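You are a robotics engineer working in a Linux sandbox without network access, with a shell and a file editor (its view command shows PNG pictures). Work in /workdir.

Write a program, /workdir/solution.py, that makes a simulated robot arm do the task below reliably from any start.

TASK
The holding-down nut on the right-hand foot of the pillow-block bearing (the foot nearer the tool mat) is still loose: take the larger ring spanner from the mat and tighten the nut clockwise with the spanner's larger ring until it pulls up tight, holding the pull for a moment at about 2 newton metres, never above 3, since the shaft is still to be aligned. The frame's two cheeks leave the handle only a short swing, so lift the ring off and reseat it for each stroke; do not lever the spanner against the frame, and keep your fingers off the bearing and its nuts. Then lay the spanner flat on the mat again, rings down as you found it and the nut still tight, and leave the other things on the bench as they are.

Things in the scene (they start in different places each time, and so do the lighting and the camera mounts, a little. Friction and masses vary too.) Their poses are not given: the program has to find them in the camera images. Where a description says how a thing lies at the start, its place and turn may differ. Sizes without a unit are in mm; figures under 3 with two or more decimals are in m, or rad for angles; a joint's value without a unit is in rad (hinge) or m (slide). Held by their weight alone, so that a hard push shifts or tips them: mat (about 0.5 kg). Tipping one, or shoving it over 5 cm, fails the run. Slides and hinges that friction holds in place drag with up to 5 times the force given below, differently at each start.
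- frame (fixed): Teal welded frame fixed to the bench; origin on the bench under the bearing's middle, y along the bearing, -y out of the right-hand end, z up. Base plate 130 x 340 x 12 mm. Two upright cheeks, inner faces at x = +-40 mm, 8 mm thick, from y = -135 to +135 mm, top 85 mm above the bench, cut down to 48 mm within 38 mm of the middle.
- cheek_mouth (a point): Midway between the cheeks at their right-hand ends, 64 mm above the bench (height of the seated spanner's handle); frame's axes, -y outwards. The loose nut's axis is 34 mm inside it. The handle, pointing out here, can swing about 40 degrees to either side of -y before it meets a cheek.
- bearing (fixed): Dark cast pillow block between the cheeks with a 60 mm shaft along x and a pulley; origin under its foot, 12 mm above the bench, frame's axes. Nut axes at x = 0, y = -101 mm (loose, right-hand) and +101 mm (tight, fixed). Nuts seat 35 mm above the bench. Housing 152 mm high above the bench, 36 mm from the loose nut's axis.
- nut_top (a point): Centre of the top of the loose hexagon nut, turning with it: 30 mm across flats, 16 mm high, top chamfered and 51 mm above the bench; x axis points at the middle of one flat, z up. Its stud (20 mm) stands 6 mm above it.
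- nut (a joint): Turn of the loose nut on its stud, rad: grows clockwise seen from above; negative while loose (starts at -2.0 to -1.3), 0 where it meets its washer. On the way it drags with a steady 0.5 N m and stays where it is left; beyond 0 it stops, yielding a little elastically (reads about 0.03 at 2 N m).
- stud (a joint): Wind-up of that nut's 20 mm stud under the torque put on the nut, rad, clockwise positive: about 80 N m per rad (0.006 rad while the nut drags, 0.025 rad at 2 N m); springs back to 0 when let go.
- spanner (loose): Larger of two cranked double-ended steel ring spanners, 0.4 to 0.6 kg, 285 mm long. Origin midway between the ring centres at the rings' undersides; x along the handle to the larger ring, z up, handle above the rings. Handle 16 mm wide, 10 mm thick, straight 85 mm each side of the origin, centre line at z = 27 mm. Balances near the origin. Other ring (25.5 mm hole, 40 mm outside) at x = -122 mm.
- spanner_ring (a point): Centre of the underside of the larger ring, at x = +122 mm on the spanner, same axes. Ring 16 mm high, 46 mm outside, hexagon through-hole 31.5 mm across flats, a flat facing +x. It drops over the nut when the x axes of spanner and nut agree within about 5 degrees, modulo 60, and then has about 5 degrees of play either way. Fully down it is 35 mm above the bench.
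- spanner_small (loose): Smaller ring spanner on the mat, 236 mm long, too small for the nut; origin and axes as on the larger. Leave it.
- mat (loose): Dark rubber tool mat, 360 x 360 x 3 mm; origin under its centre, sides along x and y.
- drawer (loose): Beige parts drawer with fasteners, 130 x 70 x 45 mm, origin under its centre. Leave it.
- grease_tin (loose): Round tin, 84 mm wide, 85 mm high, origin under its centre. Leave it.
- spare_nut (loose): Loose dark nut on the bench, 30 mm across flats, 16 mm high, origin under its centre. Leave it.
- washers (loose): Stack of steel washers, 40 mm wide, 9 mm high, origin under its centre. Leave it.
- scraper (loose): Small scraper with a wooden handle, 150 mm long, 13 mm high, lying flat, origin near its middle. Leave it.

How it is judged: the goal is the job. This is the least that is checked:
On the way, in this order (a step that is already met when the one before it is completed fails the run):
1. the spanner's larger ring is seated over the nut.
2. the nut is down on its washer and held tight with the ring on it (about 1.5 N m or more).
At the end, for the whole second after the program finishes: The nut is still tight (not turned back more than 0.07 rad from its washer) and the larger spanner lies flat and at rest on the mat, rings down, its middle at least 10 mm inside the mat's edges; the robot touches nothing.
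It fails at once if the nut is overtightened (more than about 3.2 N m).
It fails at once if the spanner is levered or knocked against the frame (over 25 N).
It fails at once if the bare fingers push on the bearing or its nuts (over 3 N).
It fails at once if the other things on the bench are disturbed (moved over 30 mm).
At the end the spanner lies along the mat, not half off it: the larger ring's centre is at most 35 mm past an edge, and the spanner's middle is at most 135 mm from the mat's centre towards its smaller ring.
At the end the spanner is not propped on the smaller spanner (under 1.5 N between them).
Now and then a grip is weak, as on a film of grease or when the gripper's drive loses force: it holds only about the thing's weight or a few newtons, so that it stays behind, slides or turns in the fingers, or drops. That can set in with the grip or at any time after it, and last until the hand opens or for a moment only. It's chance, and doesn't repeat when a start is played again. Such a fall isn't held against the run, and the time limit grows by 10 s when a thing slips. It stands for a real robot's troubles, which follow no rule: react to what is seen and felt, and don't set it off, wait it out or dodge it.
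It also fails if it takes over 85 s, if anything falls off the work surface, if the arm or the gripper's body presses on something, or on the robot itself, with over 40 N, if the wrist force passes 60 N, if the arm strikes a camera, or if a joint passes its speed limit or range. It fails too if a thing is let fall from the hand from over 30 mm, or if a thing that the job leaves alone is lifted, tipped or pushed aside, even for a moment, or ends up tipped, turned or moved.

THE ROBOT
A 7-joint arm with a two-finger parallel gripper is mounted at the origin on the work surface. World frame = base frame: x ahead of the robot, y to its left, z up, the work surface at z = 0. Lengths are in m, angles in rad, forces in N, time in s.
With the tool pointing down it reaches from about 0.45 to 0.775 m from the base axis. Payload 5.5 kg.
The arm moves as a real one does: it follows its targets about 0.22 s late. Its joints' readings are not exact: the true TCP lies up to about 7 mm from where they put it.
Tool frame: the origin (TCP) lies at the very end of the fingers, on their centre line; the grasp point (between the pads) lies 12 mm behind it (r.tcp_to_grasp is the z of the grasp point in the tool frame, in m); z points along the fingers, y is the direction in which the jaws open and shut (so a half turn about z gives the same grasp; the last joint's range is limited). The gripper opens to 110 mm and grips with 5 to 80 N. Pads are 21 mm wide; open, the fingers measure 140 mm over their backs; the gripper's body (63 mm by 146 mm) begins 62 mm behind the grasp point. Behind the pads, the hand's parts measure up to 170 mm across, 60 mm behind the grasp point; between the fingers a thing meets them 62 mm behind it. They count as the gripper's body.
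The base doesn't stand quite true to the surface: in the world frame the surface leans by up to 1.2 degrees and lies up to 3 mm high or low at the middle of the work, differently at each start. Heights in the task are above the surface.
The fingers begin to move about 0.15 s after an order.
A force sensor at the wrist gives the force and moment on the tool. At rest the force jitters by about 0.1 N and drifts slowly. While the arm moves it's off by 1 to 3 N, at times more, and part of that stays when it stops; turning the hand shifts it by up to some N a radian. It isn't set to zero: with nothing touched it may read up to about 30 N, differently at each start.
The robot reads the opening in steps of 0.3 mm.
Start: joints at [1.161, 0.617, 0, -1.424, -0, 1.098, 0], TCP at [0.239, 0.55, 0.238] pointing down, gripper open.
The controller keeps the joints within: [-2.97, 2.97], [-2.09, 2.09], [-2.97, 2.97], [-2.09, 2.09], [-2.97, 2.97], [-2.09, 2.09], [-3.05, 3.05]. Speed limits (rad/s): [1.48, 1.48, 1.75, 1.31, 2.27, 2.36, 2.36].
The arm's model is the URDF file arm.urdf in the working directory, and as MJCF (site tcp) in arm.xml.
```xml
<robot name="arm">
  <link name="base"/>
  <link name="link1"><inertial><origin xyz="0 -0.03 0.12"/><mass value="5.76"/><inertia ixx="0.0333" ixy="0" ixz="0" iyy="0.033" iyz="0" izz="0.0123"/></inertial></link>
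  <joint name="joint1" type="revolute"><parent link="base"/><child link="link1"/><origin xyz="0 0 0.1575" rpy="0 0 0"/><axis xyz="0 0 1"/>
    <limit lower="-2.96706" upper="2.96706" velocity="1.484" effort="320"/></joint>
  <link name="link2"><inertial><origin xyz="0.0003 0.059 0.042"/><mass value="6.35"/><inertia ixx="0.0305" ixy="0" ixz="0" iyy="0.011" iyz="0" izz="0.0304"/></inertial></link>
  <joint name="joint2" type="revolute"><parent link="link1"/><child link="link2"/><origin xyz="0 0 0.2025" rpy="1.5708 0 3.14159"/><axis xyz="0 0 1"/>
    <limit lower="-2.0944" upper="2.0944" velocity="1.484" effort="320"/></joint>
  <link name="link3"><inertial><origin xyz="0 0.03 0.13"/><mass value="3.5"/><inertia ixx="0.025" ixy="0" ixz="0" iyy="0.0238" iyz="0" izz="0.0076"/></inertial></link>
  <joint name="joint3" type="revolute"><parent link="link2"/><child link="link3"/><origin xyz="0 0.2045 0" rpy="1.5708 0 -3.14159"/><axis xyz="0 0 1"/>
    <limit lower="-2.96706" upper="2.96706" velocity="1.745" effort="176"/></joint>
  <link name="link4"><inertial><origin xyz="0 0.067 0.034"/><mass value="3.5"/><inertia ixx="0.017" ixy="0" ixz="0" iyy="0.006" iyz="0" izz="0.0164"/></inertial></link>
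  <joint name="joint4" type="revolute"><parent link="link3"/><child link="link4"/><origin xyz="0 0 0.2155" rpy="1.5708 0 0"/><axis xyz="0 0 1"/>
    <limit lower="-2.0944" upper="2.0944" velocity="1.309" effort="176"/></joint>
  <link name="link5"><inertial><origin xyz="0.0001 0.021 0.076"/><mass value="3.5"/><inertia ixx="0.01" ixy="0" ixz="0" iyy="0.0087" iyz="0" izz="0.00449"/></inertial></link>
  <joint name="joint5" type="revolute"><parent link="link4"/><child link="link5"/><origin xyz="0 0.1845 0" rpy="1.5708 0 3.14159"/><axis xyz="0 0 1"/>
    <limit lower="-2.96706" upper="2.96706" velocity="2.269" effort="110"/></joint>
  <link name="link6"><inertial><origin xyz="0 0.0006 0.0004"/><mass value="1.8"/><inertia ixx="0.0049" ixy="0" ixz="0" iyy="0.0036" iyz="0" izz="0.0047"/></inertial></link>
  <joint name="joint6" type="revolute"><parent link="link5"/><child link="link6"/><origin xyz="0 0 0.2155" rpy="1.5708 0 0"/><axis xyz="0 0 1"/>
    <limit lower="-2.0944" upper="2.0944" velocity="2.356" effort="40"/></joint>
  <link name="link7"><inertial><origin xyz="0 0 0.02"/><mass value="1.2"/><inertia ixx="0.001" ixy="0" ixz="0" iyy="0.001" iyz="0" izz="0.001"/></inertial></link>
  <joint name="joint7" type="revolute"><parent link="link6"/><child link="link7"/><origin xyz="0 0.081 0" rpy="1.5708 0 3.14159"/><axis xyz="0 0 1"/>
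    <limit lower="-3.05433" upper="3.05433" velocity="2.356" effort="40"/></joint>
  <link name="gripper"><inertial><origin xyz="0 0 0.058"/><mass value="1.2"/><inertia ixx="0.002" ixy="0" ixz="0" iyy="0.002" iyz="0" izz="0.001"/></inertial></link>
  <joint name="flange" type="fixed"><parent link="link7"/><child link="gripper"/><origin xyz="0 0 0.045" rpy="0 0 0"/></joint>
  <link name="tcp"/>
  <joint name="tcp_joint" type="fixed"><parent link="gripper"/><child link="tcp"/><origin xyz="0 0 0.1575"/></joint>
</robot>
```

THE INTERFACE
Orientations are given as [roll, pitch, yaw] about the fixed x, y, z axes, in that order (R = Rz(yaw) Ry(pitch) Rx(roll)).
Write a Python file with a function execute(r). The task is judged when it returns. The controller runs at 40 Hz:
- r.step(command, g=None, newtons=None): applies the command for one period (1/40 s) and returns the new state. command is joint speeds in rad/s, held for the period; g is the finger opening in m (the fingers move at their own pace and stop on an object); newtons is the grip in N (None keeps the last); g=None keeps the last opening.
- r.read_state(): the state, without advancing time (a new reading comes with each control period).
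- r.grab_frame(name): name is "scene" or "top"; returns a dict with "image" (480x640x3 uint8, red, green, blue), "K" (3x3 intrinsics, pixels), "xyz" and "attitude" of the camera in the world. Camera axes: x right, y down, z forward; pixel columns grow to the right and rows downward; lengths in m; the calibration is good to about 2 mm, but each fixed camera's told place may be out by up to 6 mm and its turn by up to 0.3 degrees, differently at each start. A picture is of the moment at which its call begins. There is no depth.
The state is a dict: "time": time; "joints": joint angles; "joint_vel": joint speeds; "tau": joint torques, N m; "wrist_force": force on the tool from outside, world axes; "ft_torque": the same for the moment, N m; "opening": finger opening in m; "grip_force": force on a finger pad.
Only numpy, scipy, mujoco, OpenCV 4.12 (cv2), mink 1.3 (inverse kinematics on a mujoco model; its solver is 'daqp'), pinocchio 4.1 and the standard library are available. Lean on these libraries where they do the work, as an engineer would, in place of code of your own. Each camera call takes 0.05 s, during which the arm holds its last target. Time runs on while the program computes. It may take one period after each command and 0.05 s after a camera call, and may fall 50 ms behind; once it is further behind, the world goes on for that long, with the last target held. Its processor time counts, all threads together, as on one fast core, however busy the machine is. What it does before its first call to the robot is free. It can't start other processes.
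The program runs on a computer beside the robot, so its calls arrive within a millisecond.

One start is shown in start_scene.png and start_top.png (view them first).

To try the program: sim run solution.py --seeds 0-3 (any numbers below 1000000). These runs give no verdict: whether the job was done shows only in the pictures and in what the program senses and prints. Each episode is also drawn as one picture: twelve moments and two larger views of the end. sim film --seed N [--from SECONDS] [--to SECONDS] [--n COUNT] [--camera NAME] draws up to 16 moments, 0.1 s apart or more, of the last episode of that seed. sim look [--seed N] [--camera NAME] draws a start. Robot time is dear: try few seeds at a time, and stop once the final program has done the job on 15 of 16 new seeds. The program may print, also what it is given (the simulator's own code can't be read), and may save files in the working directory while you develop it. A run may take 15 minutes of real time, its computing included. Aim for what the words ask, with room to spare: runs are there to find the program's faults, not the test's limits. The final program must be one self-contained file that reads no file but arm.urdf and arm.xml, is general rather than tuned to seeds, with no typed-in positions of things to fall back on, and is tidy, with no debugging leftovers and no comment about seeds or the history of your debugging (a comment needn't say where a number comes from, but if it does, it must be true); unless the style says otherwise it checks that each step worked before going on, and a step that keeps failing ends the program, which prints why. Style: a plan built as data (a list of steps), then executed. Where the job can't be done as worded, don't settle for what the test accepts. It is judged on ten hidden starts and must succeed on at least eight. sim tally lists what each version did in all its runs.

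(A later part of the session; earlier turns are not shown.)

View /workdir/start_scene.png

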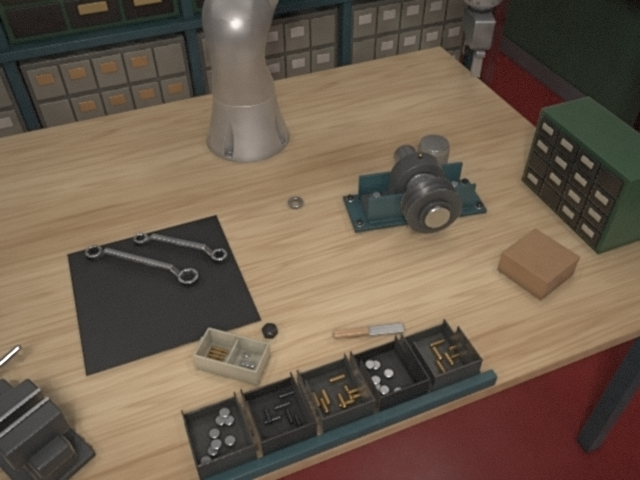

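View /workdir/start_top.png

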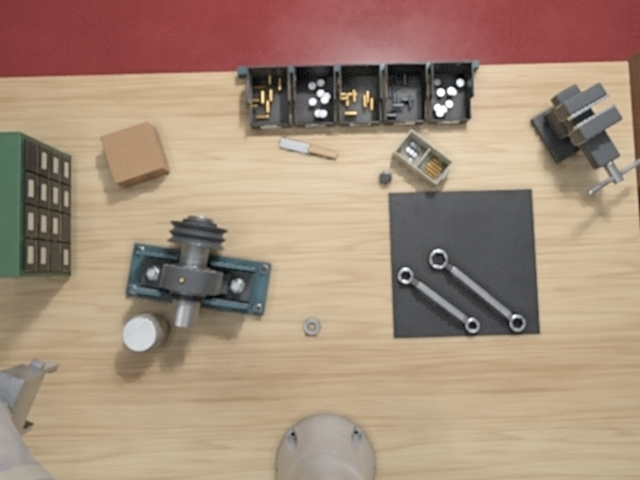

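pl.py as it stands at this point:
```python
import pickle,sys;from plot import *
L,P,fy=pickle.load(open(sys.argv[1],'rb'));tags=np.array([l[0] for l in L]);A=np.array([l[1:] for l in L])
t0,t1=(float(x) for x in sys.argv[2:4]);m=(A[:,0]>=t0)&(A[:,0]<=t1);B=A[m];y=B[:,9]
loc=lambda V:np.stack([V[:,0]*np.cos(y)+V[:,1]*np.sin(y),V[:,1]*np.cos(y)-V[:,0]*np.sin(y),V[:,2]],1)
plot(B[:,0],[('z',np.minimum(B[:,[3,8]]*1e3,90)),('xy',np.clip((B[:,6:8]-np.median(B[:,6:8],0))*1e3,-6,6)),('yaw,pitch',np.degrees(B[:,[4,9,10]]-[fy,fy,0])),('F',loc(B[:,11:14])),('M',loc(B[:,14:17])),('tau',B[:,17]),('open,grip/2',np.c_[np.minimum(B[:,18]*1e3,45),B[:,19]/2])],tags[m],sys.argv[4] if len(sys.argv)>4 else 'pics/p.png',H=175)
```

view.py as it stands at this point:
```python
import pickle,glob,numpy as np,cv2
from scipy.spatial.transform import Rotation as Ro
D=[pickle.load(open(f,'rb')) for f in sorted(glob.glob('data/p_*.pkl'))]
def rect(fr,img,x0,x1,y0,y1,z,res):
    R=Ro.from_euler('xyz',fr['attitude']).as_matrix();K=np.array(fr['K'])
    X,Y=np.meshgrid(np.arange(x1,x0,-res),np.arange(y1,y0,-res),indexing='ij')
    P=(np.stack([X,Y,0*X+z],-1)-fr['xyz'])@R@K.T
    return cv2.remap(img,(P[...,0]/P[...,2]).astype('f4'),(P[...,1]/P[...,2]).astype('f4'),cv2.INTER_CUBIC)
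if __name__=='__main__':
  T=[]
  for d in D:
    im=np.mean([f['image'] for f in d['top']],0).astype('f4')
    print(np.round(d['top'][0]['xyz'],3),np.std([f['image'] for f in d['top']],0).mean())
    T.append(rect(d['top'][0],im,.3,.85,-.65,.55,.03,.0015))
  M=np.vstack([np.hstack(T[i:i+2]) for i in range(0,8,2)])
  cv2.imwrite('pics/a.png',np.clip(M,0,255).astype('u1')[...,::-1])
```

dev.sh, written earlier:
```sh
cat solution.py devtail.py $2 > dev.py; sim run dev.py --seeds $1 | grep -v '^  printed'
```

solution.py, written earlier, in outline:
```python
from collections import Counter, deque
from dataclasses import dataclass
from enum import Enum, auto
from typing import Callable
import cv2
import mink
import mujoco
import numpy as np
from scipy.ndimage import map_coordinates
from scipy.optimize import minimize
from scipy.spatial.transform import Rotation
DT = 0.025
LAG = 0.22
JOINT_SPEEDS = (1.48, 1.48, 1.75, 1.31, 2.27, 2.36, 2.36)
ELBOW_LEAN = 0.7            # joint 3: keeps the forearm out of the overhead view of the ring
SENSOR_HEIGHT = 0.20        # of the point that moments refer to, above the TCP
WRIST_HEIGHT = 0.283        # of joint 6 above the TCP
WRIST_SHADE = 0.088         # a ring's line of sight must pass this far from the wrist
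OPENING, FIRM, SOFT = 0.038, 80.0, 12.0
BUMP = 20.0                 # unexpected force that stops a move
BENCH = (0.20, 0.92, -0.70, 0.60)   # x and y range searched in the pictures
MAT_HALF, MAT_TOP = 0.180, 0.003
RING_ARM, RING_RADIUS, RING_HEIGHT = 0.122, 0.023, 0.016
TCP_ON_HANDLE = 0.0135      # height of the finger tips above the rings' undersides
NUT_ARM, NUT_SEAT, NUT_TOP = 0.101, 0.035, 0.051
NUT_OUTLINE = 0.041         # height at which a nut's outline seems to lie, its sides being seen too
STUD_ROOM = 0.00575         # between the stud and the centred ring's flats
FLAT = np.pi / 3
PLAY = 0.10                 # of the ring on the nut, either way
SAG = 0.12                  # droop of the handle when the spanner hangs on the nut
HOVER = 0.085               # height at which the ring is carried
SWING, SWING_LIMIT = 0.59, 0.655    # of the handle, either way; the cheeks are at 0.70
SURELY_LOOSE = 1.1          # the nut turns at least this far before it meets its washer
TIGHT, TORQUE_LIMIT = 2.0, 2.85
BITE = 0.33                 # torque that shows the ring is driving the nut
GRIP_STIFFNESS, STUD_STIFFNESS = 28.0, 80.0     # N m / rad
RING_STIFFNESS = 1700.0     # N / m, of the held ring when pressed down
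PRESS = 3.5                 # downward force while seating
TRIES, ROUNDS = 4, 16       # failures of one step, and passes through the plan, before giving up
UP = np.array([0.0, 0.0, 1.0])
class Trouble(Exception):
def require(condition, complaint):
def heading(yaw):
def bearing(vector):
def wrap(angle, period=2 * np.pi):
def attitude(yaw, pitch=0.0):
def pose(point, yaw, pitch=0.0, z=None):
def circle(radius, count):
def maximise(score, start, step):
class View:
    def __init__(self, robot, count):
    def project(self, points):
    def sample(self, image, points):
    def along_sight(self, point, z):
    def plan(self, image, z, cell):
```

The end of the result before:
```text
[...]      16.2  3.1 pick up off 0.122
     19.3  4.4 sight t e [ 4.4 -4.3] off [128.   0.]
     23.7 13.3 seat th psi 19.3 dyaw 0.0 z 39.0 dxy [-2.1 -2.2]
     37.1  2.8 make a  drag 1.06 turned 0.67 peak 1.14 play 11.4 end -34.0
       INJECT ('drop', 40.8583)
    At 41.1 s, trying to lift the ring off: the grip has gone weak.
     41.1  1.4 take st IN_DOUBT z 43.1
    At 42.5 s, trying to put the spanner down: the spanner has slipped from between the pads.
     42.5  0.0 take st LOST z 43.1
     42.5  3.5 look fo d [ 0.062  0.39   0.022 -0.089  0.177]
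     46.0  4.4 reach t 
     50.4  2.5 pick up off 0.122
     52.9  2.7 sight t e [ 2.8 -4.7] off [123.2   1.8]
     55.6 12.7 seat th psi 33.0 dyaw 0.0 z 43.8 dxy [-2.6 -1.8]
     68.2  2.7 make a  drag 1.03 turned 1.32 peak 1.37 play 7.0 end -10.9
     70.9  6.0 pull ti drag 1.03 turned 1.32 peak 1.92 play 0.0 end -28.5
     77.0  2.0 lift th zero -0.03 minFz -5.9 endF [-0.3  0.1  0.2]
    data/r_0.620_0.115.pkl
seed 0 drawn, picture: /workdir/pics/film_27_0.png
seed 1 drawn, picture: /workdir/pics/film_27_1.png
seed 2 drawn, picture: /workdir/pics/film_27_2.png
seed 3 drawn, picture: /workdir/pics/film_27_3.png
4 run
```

```bash
cd /workdir; python3 pl.py data/r_0.548_-0.006.pkl 22 56 pics/p0.png; python3 pl.py data/r_0.620_0.115.pkl 39 82 pics/p1.png; sim film --seed 0 --from 44 --to 53 --n 8
```

View /workdir/pics/p0.png

View /workdir/pics/p1.png

View /workdir/pics/film_27_2.png

```text
picture: /workdir/pics/part_1_0.png
```

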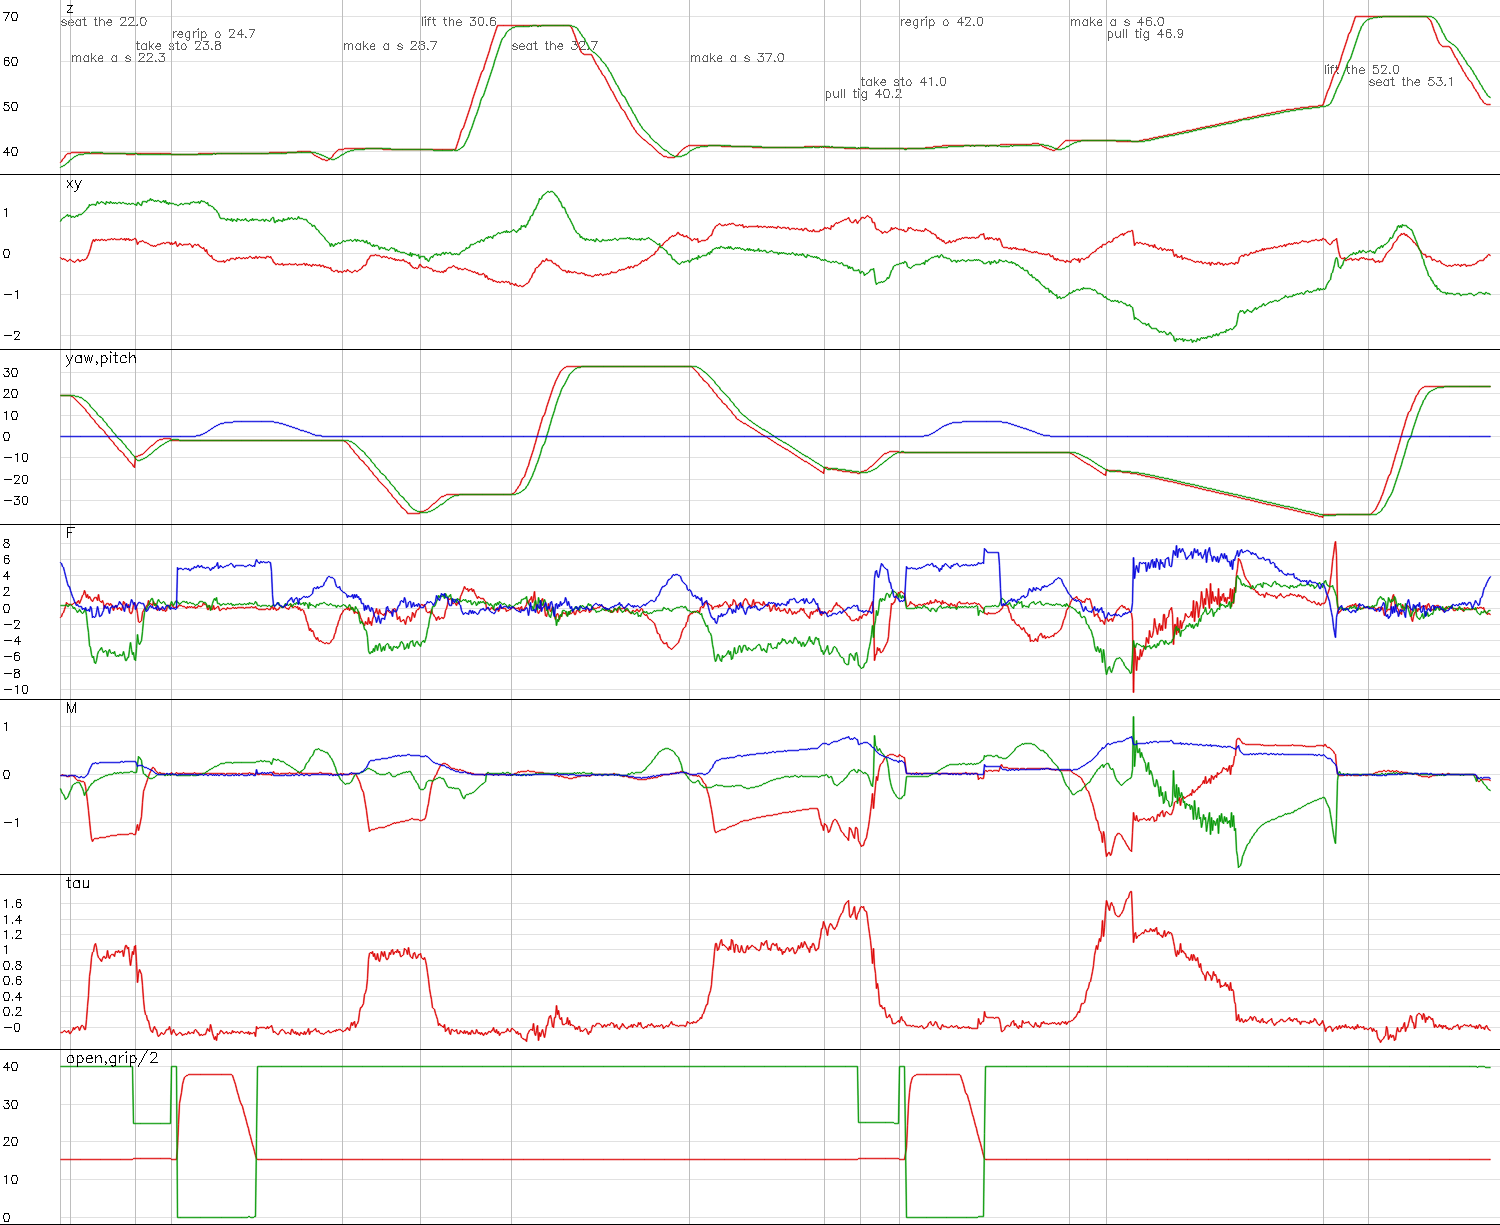

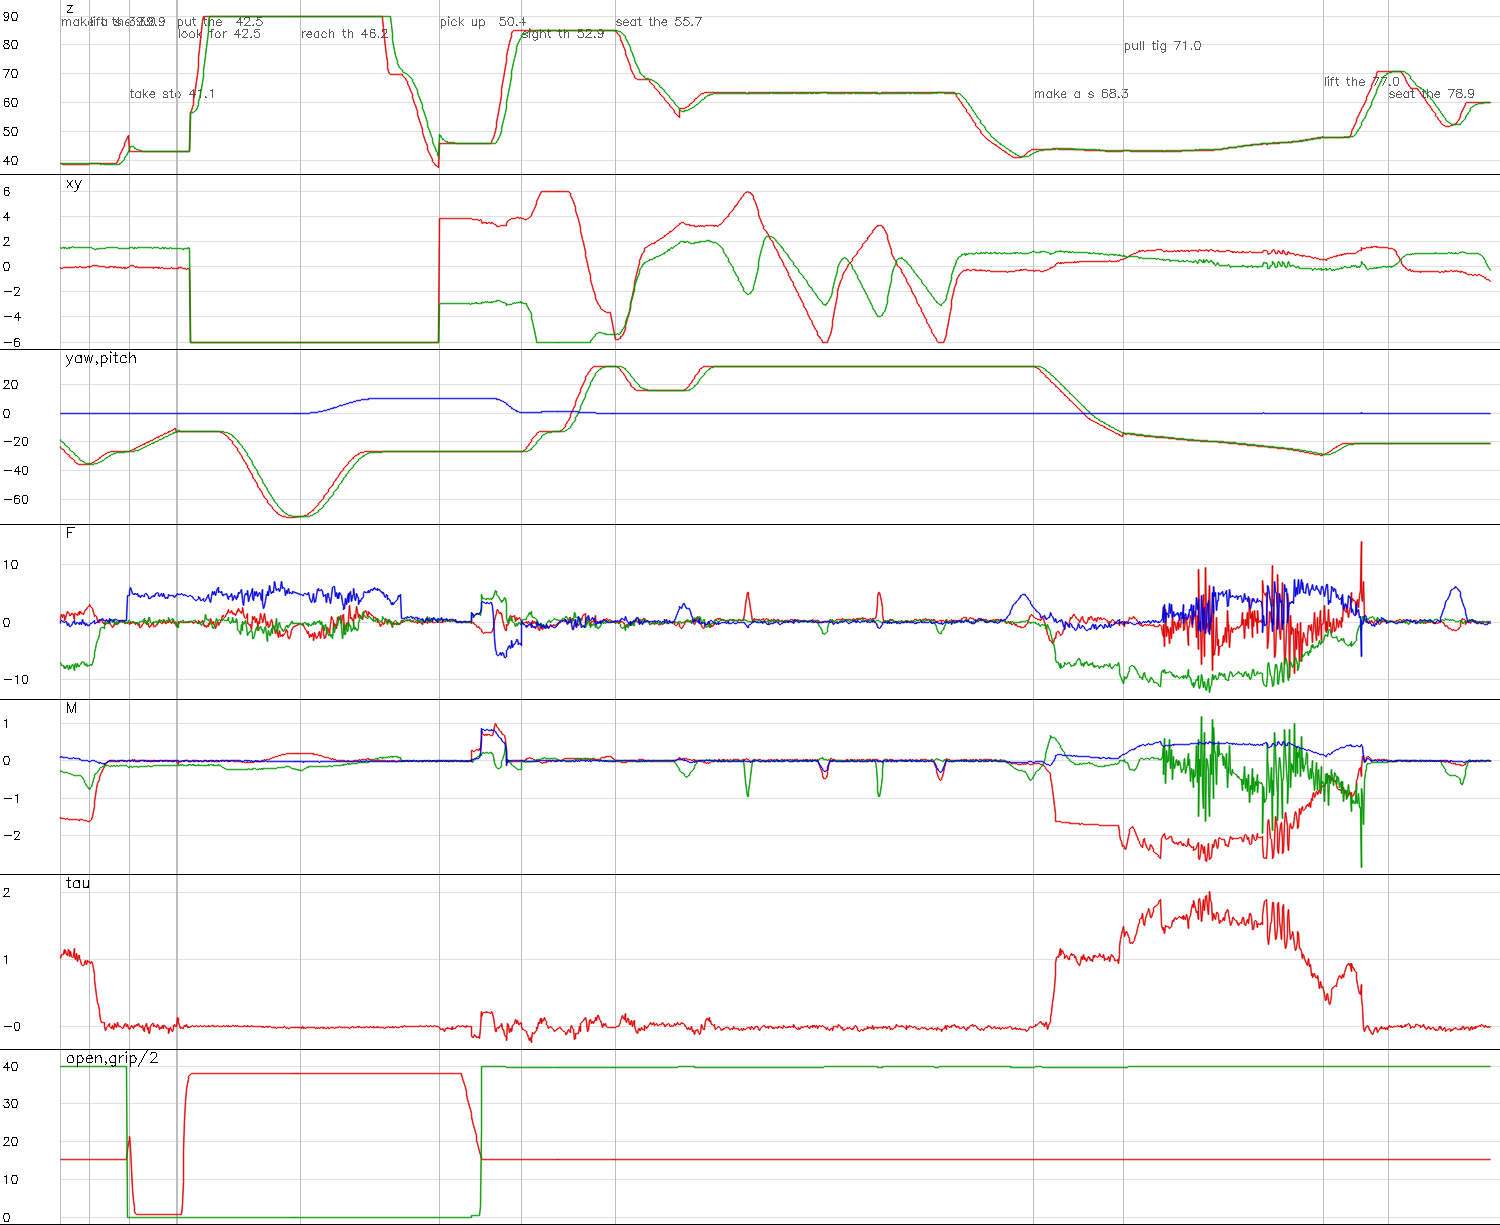

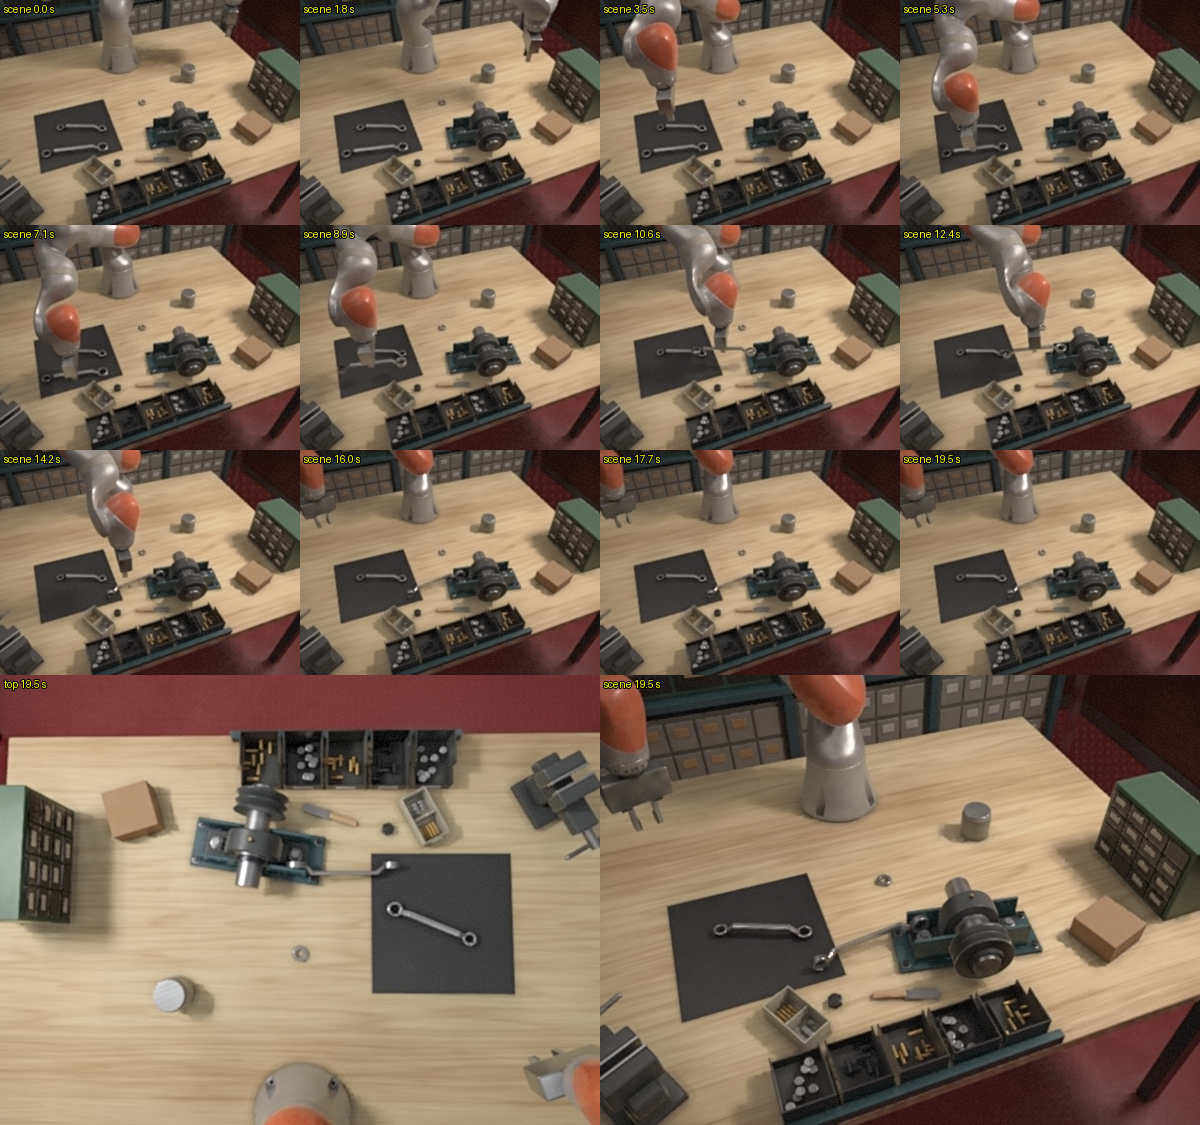

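```bash
cd /workdir; cat > t_cam.py <<'E'
def trials(job):
    arm=job.arm;ease_off(arm);y0=arm.target[3];c=job.seated.copy()
    for pitch,pre in ((0,0),(0,4),(-.025,4),(-.05,0),(-.05,4),(.05,0),(.05,4),(.025,4),(-.075,4)):
        arm.move(pose(arm.target,y0,pitch,z=c[2]+.005),turn=.2)
        for _ in range(50):
            arm.glide(2*arm.give_way()+UP*np.clip(.004*(arm.load()[2]-4),-.012,.004))
        zc=contact_height(arm);m0=arm.moment(6)[1]
        if not pre: arm.move(pose(arm.at,y0,pitch,z=zc))
        T=[];F=[];Y=[]
        while arm.torque()<2.3 and y0-arm.at[3]<.29:
            arm.glide(arm.give_way(False),-(.25 if y0-arm.target[3]<.12 else .1));T.append(arm.torque(1));F.append(arm.load(1)[2]);Y.append(y0-arm.at[3])
        arm.halt();T=np.array(T);drop=(np.maximum.accumulate(T)-T)
        print('pitch %.3f pre %d z %.1f m0 %.2f max %.2f rot %.3f maxdrop %.2f Fz %.1f..%.1f'%(pitch,pre,(zc-c[2])*1e3,m0,T.max(),Y[-1],drop.max(),min(F),max(F)),arm.moment().round(2),arm.load()[5].round(2))
        arm.move(pose(arm.target,y0,pitch),turn=.5)
    raise Trouble('end')
TRIES=1
PLAN[7]=Step('pull x',trials,(Spanner.ON_NUT,),lambda j:j.on_washer);_wrapstep(PLAN[7])
E
sh dev.sh 0,3 t_cam.py;  python3 pl.py data/r_0.548_-0.006.pkl 33 90
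```

View /workdir/pics/p.png

```text
seed 0: ran (38.58 s, 0.48 s of it while the program computed)
  peaks (forces smoothed over 0.04 s; joint_speed as a share of its limit): {'wrist_N': 59.73, 'joint_speed': 0.72}
      0.0  0.0 survey  nut [ 0.548 -0.006] fy 78.6 fit 19.0 sp [ 0.51  -0.423  0.996] rest [ 0.512 -0.407  0.796]
      0.0  6.3 reach t 
      6.3  2.9 pick up off 0.122
      9.2  4.2 sight t e [ 4.5 -0.3] off [123.1   1.1]
     13.5  8.8 seat th psi 19.0 dyaw 0.0 z 39.6 dxy [1.5 0.3]
     22.2  2.8 make a  drag 0.98 turned 0.81 peak 1.08 play 3.8 end -34.3
     25.0  2.1 lift th zero -0.03 minFz -0.9 endF [-0.1  0.1 -0.1]
     27.2  4.4 seat th psi 32.7 dyaw 0.0 z 39.6 dxy [-0.2 -0.2]
     31.5  3.1 make a  drag 1.03 turned 1.48 peak 1.39 play 5.9 end -11.2
    At 37.3 s, trying to pull x: something is in the way.
    Giving up: cannot pull x.
    data/r_0.548_-0.006.pkl
seed 3: ran (9.1 s, 0.42 s of it while the program computed)
  peaks (forces smoothed over 0.04 s; joint_speed as a share of its limit): {'wrist_N': 2.51, 'joint_speed': 0.73}
      0.0  0.0 survey  nut [0.62  0.115] fy 91.1 fit 19.3 sp [ 0.497 -0.41   1.207] rest [ 0.502 -0.385  1.207]
      0.0  6.2 reach t 
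    At 7.8 s, trying to pick up the spanner: the grip has gone weak.
    Giving up: cannot pick up the spanner.
    data/r_0.620_0.115.pkl
seed 0 drawn, picture: /workdir/pics/film_29_0.png
seed 3 drawn, picture: /workdir/pics/film_29_3.png
2 run
```

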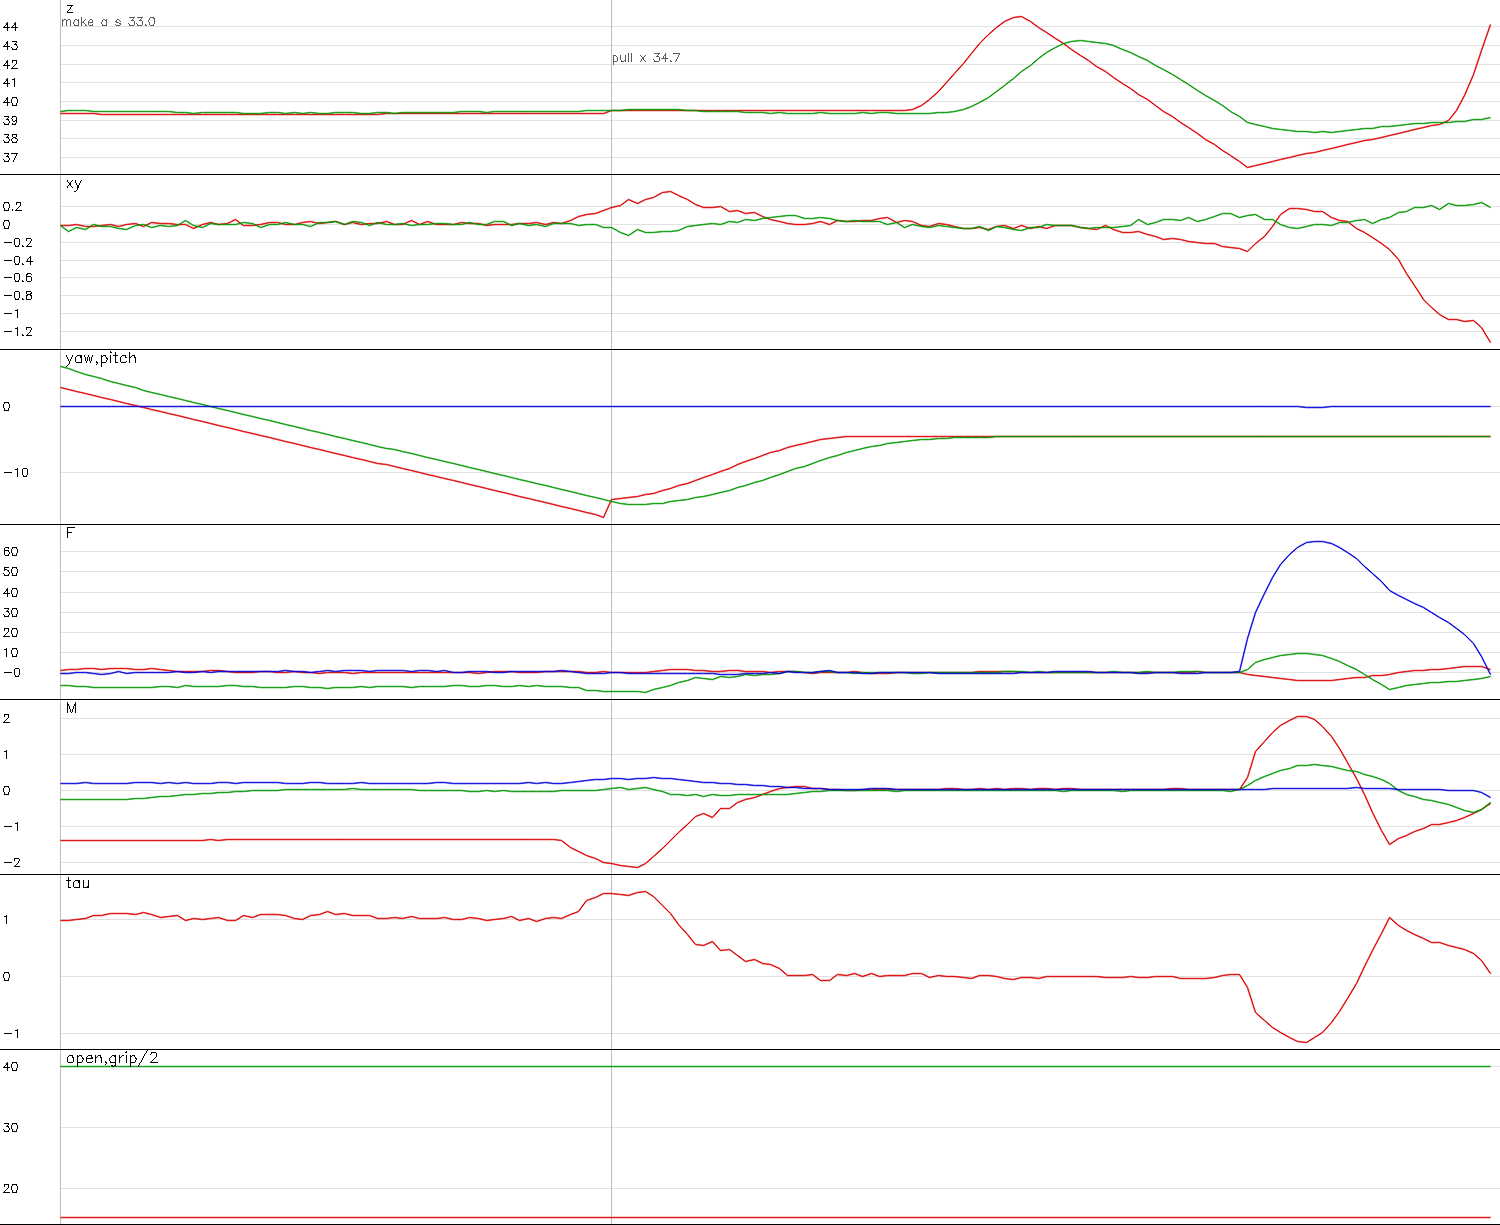

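```bash
cd /workdir; python3 - <<'E'
import cv2
im=cv2.imread('pics/film_29_0.png');a=im[675:];cv2.imwrite('pics/a.png',np.hstack([cv2.resize(a[120:320,200:480],None,fx=2.8,fy=2.8,interpolation=cv2.INTER_CUBIC),cv2.resize(a[140:340,680:960],None,fx=2.8,fy=2.8,interpolation=cv2.INTER_CUBIC)])) if (np:=__import__('numpy')) else 0
E
cat > v8.py <<'E'
from view import D
import solution as S,numpy as np
from scipy.optimize import minimize
class R:
    def __init__(s,d,c): s.d=d;s.i=0;s.c=c
    def grab_frame(s,n): s.i+=1;return s.d[s.c][s.i%4]
for d in D:
    v=S.View(R(d,'top'),4);w=S.View(R(d,'scene'),4);m=S.find_mat(v);out=[]
    for o in (S.LARGE,S.SMALL):
        p=S.find_spanner(v,m,o);h=S.heading(p[3]);n=S.heading(p[3]+np.pi/2)
        # ring line in the scene view, then the handle's offset from it expressed as height
        u=S.circle(1,40)
        c=[w.find_disc(p[:3]+k*o.arm*h+[0,0,o.ring_top-.003],.016,u,r,.003)[0] for k,r in zip((1,-1),o.radii)]
        mid=(c[0]+c[1])/2;hh=(c[0]-c[1]);hh/=np.linalg.norm(hh);zs=np.arange(-.005,.04,.0005)
        prof=np.array([w.sample(w.shade,mid+np.linspace(-.04,.04,20)[:,None]*hh+[0,0,z]).mean() for z in zs]);q=np.clip(prof-np.median(prof[[0,-1]])-.1,0,None)
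        out.append(round((q@zs/q.sum()+o.ring_top-.003)*1e3,1))
    print(out)
E
python3 v8.py
```

View /workdir/pics/a.png

```text
[np.float64(28.7), np.float64(25.4)]
[np.float64(27.2), np.float64(24.6)]
[np.float64(27.5), np.float64(24.7)]
[np.float64(28.9), np.float64(26.4)]
[np.float64(29.5), np.float64(26.6)]
[np.float64(27.4), np.float64(24.9)]
[np.float64(29.2), np.float64(25.5)]
[np.float64(28.0), np.float64(25.2)]
```

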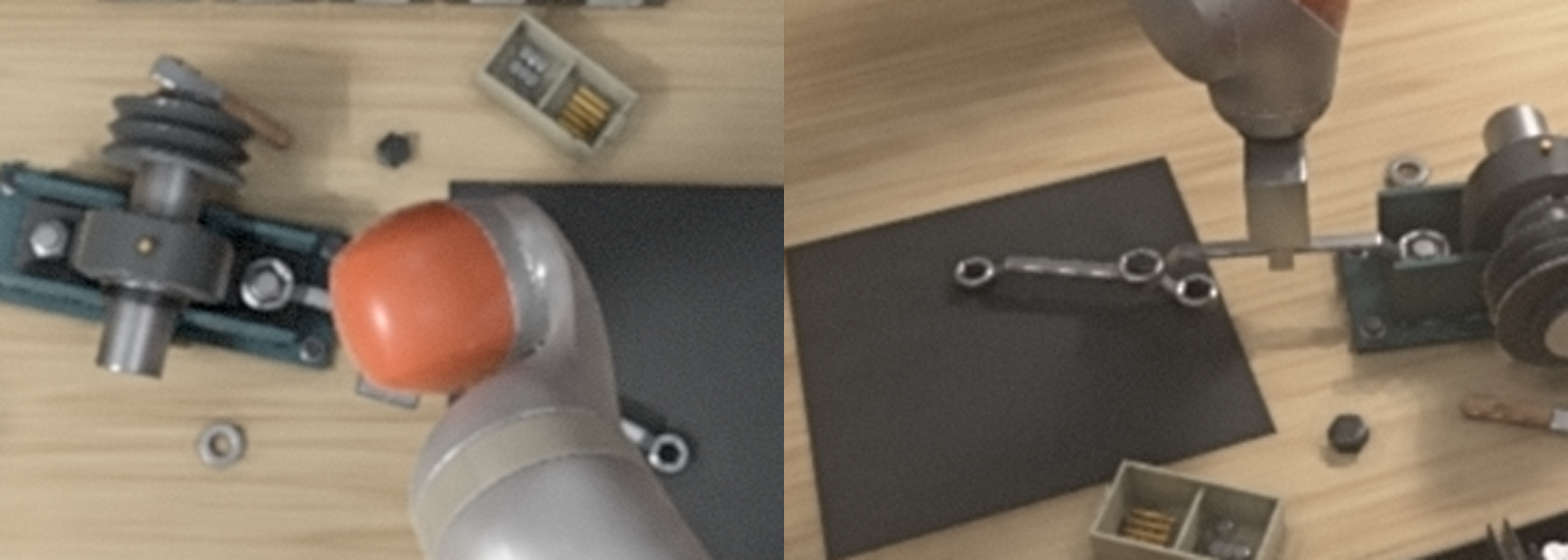

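```bash
cd /workdir; sed -i "s/^TRIES=1//; s/    raise Trouble('end')/    job.done=lambda:True/" t_cam.py; sh dev.sh 1,3 t_cam.py;  python3 pl.py data/r_0.602_0.153.pkl 33 90
```

View /workdir/pics/p.png

```text
seed 1: ran (81.61 s, 0.48 s of it while the program computed)
  peaks (forces smoothed over 0.04 s; joint_speed as a share of its limit): {'wrist_N': 15.21, 'joint_speed': 0.78}
      0.0  0.0 survey  nut [0.602 0.153] fy 99.8 fit 22.1 sp [ 0.382 -0.346  1.131] rest [ 0.393 -0.346  1.131]
      0.0  6.4 reach t 
      6.4  2.9 pick up off 0.122
      9.3  4.5 sight t e [0.4 5.8] off [118.5   0.8]
     13.7  9.6 seat th psi 22.1 dyaw 0.0 z 31.2 dxy [0. 0.]
     23.3  2.9 make a  drag 1.03 turned 0.78 peak 1.12 play 8.0 end -34.1
     26.2  2.1 lift th zero -0.03 minFz -0.7 endF [-0.1 -0.1  0. ]
     28.4  4.5 seat th psi 32.9 dyaw 0.0 z 31.2 dxy [-0.  -0.2]
     32.8  2.9 make a  drag 1.07 turned 1.42 peak 1.41 play 6.4 end -10.2
    pitch 0.000 pre 0 z 0.2 m0 0.11 max 2.37 rot 0.258 maxdrop 0.41 Fz -1.4..1.5 [ 0.13 -0.1   2.31] 0.65
    pitch 0.000 pre 4 z 0.1 m0 0.06 max 2.34 rot 0.248 maxdrop 0.23 Fz 3.6..5.6 [0.18 0.07 2.3 ] 0.81
    pitch -0.025 pre 4 z -0.8 m0 -0.13 max 2.37 rot 0.258 maxdrop 0.60 Fz 2.8..5.2 [ 0.08 -0.12  2.32] 0.92
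    pitch -0.050 pre 0 z -0.5 m0 -0.22 max 2.36 rot 0.291 maxdrop 0.84 Fz -4.9..7.9 [ 0.12 -0.28  2.  ] 0.8
    pitch -0.050 pre 4 z -0.5 m0 -0.19 max 2.33 rot 0.248 maxdrop 0.31 Fz 1.8..4.7 [ 0.06 -0.32  2.31] 0.96
    pitch 0.050 pre 0 z 1.0 m0 0.21 max 2.21 rot 0.291 maxdrop 0.82 Fz -0.3..8.8 [0.1  0.29 1.65] 0.44
    pitch 0.050 pre 4 z 0.9 m0 0.21 max 2.36 rot 0.248 maxdrop 0.20 Fz 3.6..5.4 [0.14 0.42 2.31] 0.67
    pitch 0.025 pre 4 z 0.6 m0 0.17 max 2.34 rot 0.256 maxdrop 0.52 Fz 4.0..5.7 [0.18 0.31 2.31] 0.79
    pitch -0.075 pre 4 z -0.1 m0 -0.28 max 2.29 rot 0.291 maxdrop 0.81 Fz -1.4..10.8 [-0.05 -0.28  1.73] 0.82
     35.8 44.6 pull x 
    Done at 80.3 s: the nut is tight, the spanner on the mat.
    data/r_0.602_0.153.pkl
seed 3: ran (84.37 s, 0.67 s of it while the program computed)
  peaks (forces smoothed over 0.04 s; joint_speed as a share of its limit): {'wrist_N': 15.07, 'joint_speed': 0.73}
      0.0  0.0 survey  nut [0.62  0.115] fy 91.1 fit 19.3 sp [ 0.497 -0.41   1.207] rest [ 0.502 -0.385  1.207]
      0.0  6.5 reach t 
      6.5  2.9 pick up off 0.122
      9.4  4.5 sight t e [ 4.3 -4.6] off [128.5   0.5]
     13.9 13.4 seat th psi 19.3 dyaw 0.0 z 39.2 dxy [-2.1 -2.1]
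     27.3  2.8 make a  drag 1.03 turned 0.67 peak 1.09 play 11.4 end -34.0
     30.1  2.1 lift th zero -0.01 minFz -0.6 endF [-0.2 -0.1  0.2]
     32.2  4.4 seat th psi 33.0 dyaw 0.0 z 39.1 dxy [0.  0.1]
     36.6  2.7 make a  drag 1.03 turned 1.31 peak 1.36 play 6.4 end -10.1
    pitch 0.000 pre 0 z -0.4 m0 0.09 max 2.34 rot 0.249 maxdrop 0.31 Fz -0.4..2.1 [-0.04  0.1   2.3 ] 0.47
    pitch 0.000 pre 4 z -0.3 m0 0.10 max 2.33 rot 0.291 maxdrop 0.59 Fz 4.0..7.3 [0.03 0.52 2.05] 0.56
    pitch -0.025 pre 4 z -0.8 m0 0.03 max 2.41 rot 0.254 maxdrop 0.48 Fz 3.6..5.6 [ 0.03 -0.05  2.34] 0.62
    pitch -0.050 pre 0 z -1.7 m0 -0.18 max 2.41 rot 0.259 maxdrop 0.40 Fz 0.1..2.8 [-0.06 -0.31  2.33] 0.77
    pitch -0.050 pre 4 z -1.8 m0 -0.16 max 2.43 rot 0.244 maxdrop 0.27 Fz 3.1..5.6 [-0.   -0.23  2.36] 0.73
    pitch 0.050 pre 0 z 0.5 m0 0.22 max 2.38 rot 0.253 maxdrop 0.18 Fz -0.1..2.6 [-0.01  0.44  2.33] 0.43
    pitch 0.050 pre 4 z 0.5 m0 0.22 max 2.40 rot 0.263 maxdrop 0.38 Fz 3.5..5.9 [0.04 0.56 2.34] 0.54
    pitch 0.025 pre 4 z 0.1 m0 0.16 max 2.42 rot 0.261 maxdrop 0.27 Fz 3.6..5.4 [0.05 0.26 2.34] 0.5
    pitch -0.075 pre 4 z -1.9 m0 -0.25 max 2.38 rot 0.253 maxdrop 0.34 Fz 2.3..5.5 [-0.07 -0.34  2.31] 0.88
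     39.3 43.8 pull x 
    Done at 83.1 s: the nut is tight, the spanner on the mat.
    data/r_0.620_0.115.pkl
seed 1 drawn, picture: /workdir/pics/film_31_1.png
seed 3 drawn, picture: /workdir/pics/film_31_3.png
2 run
```

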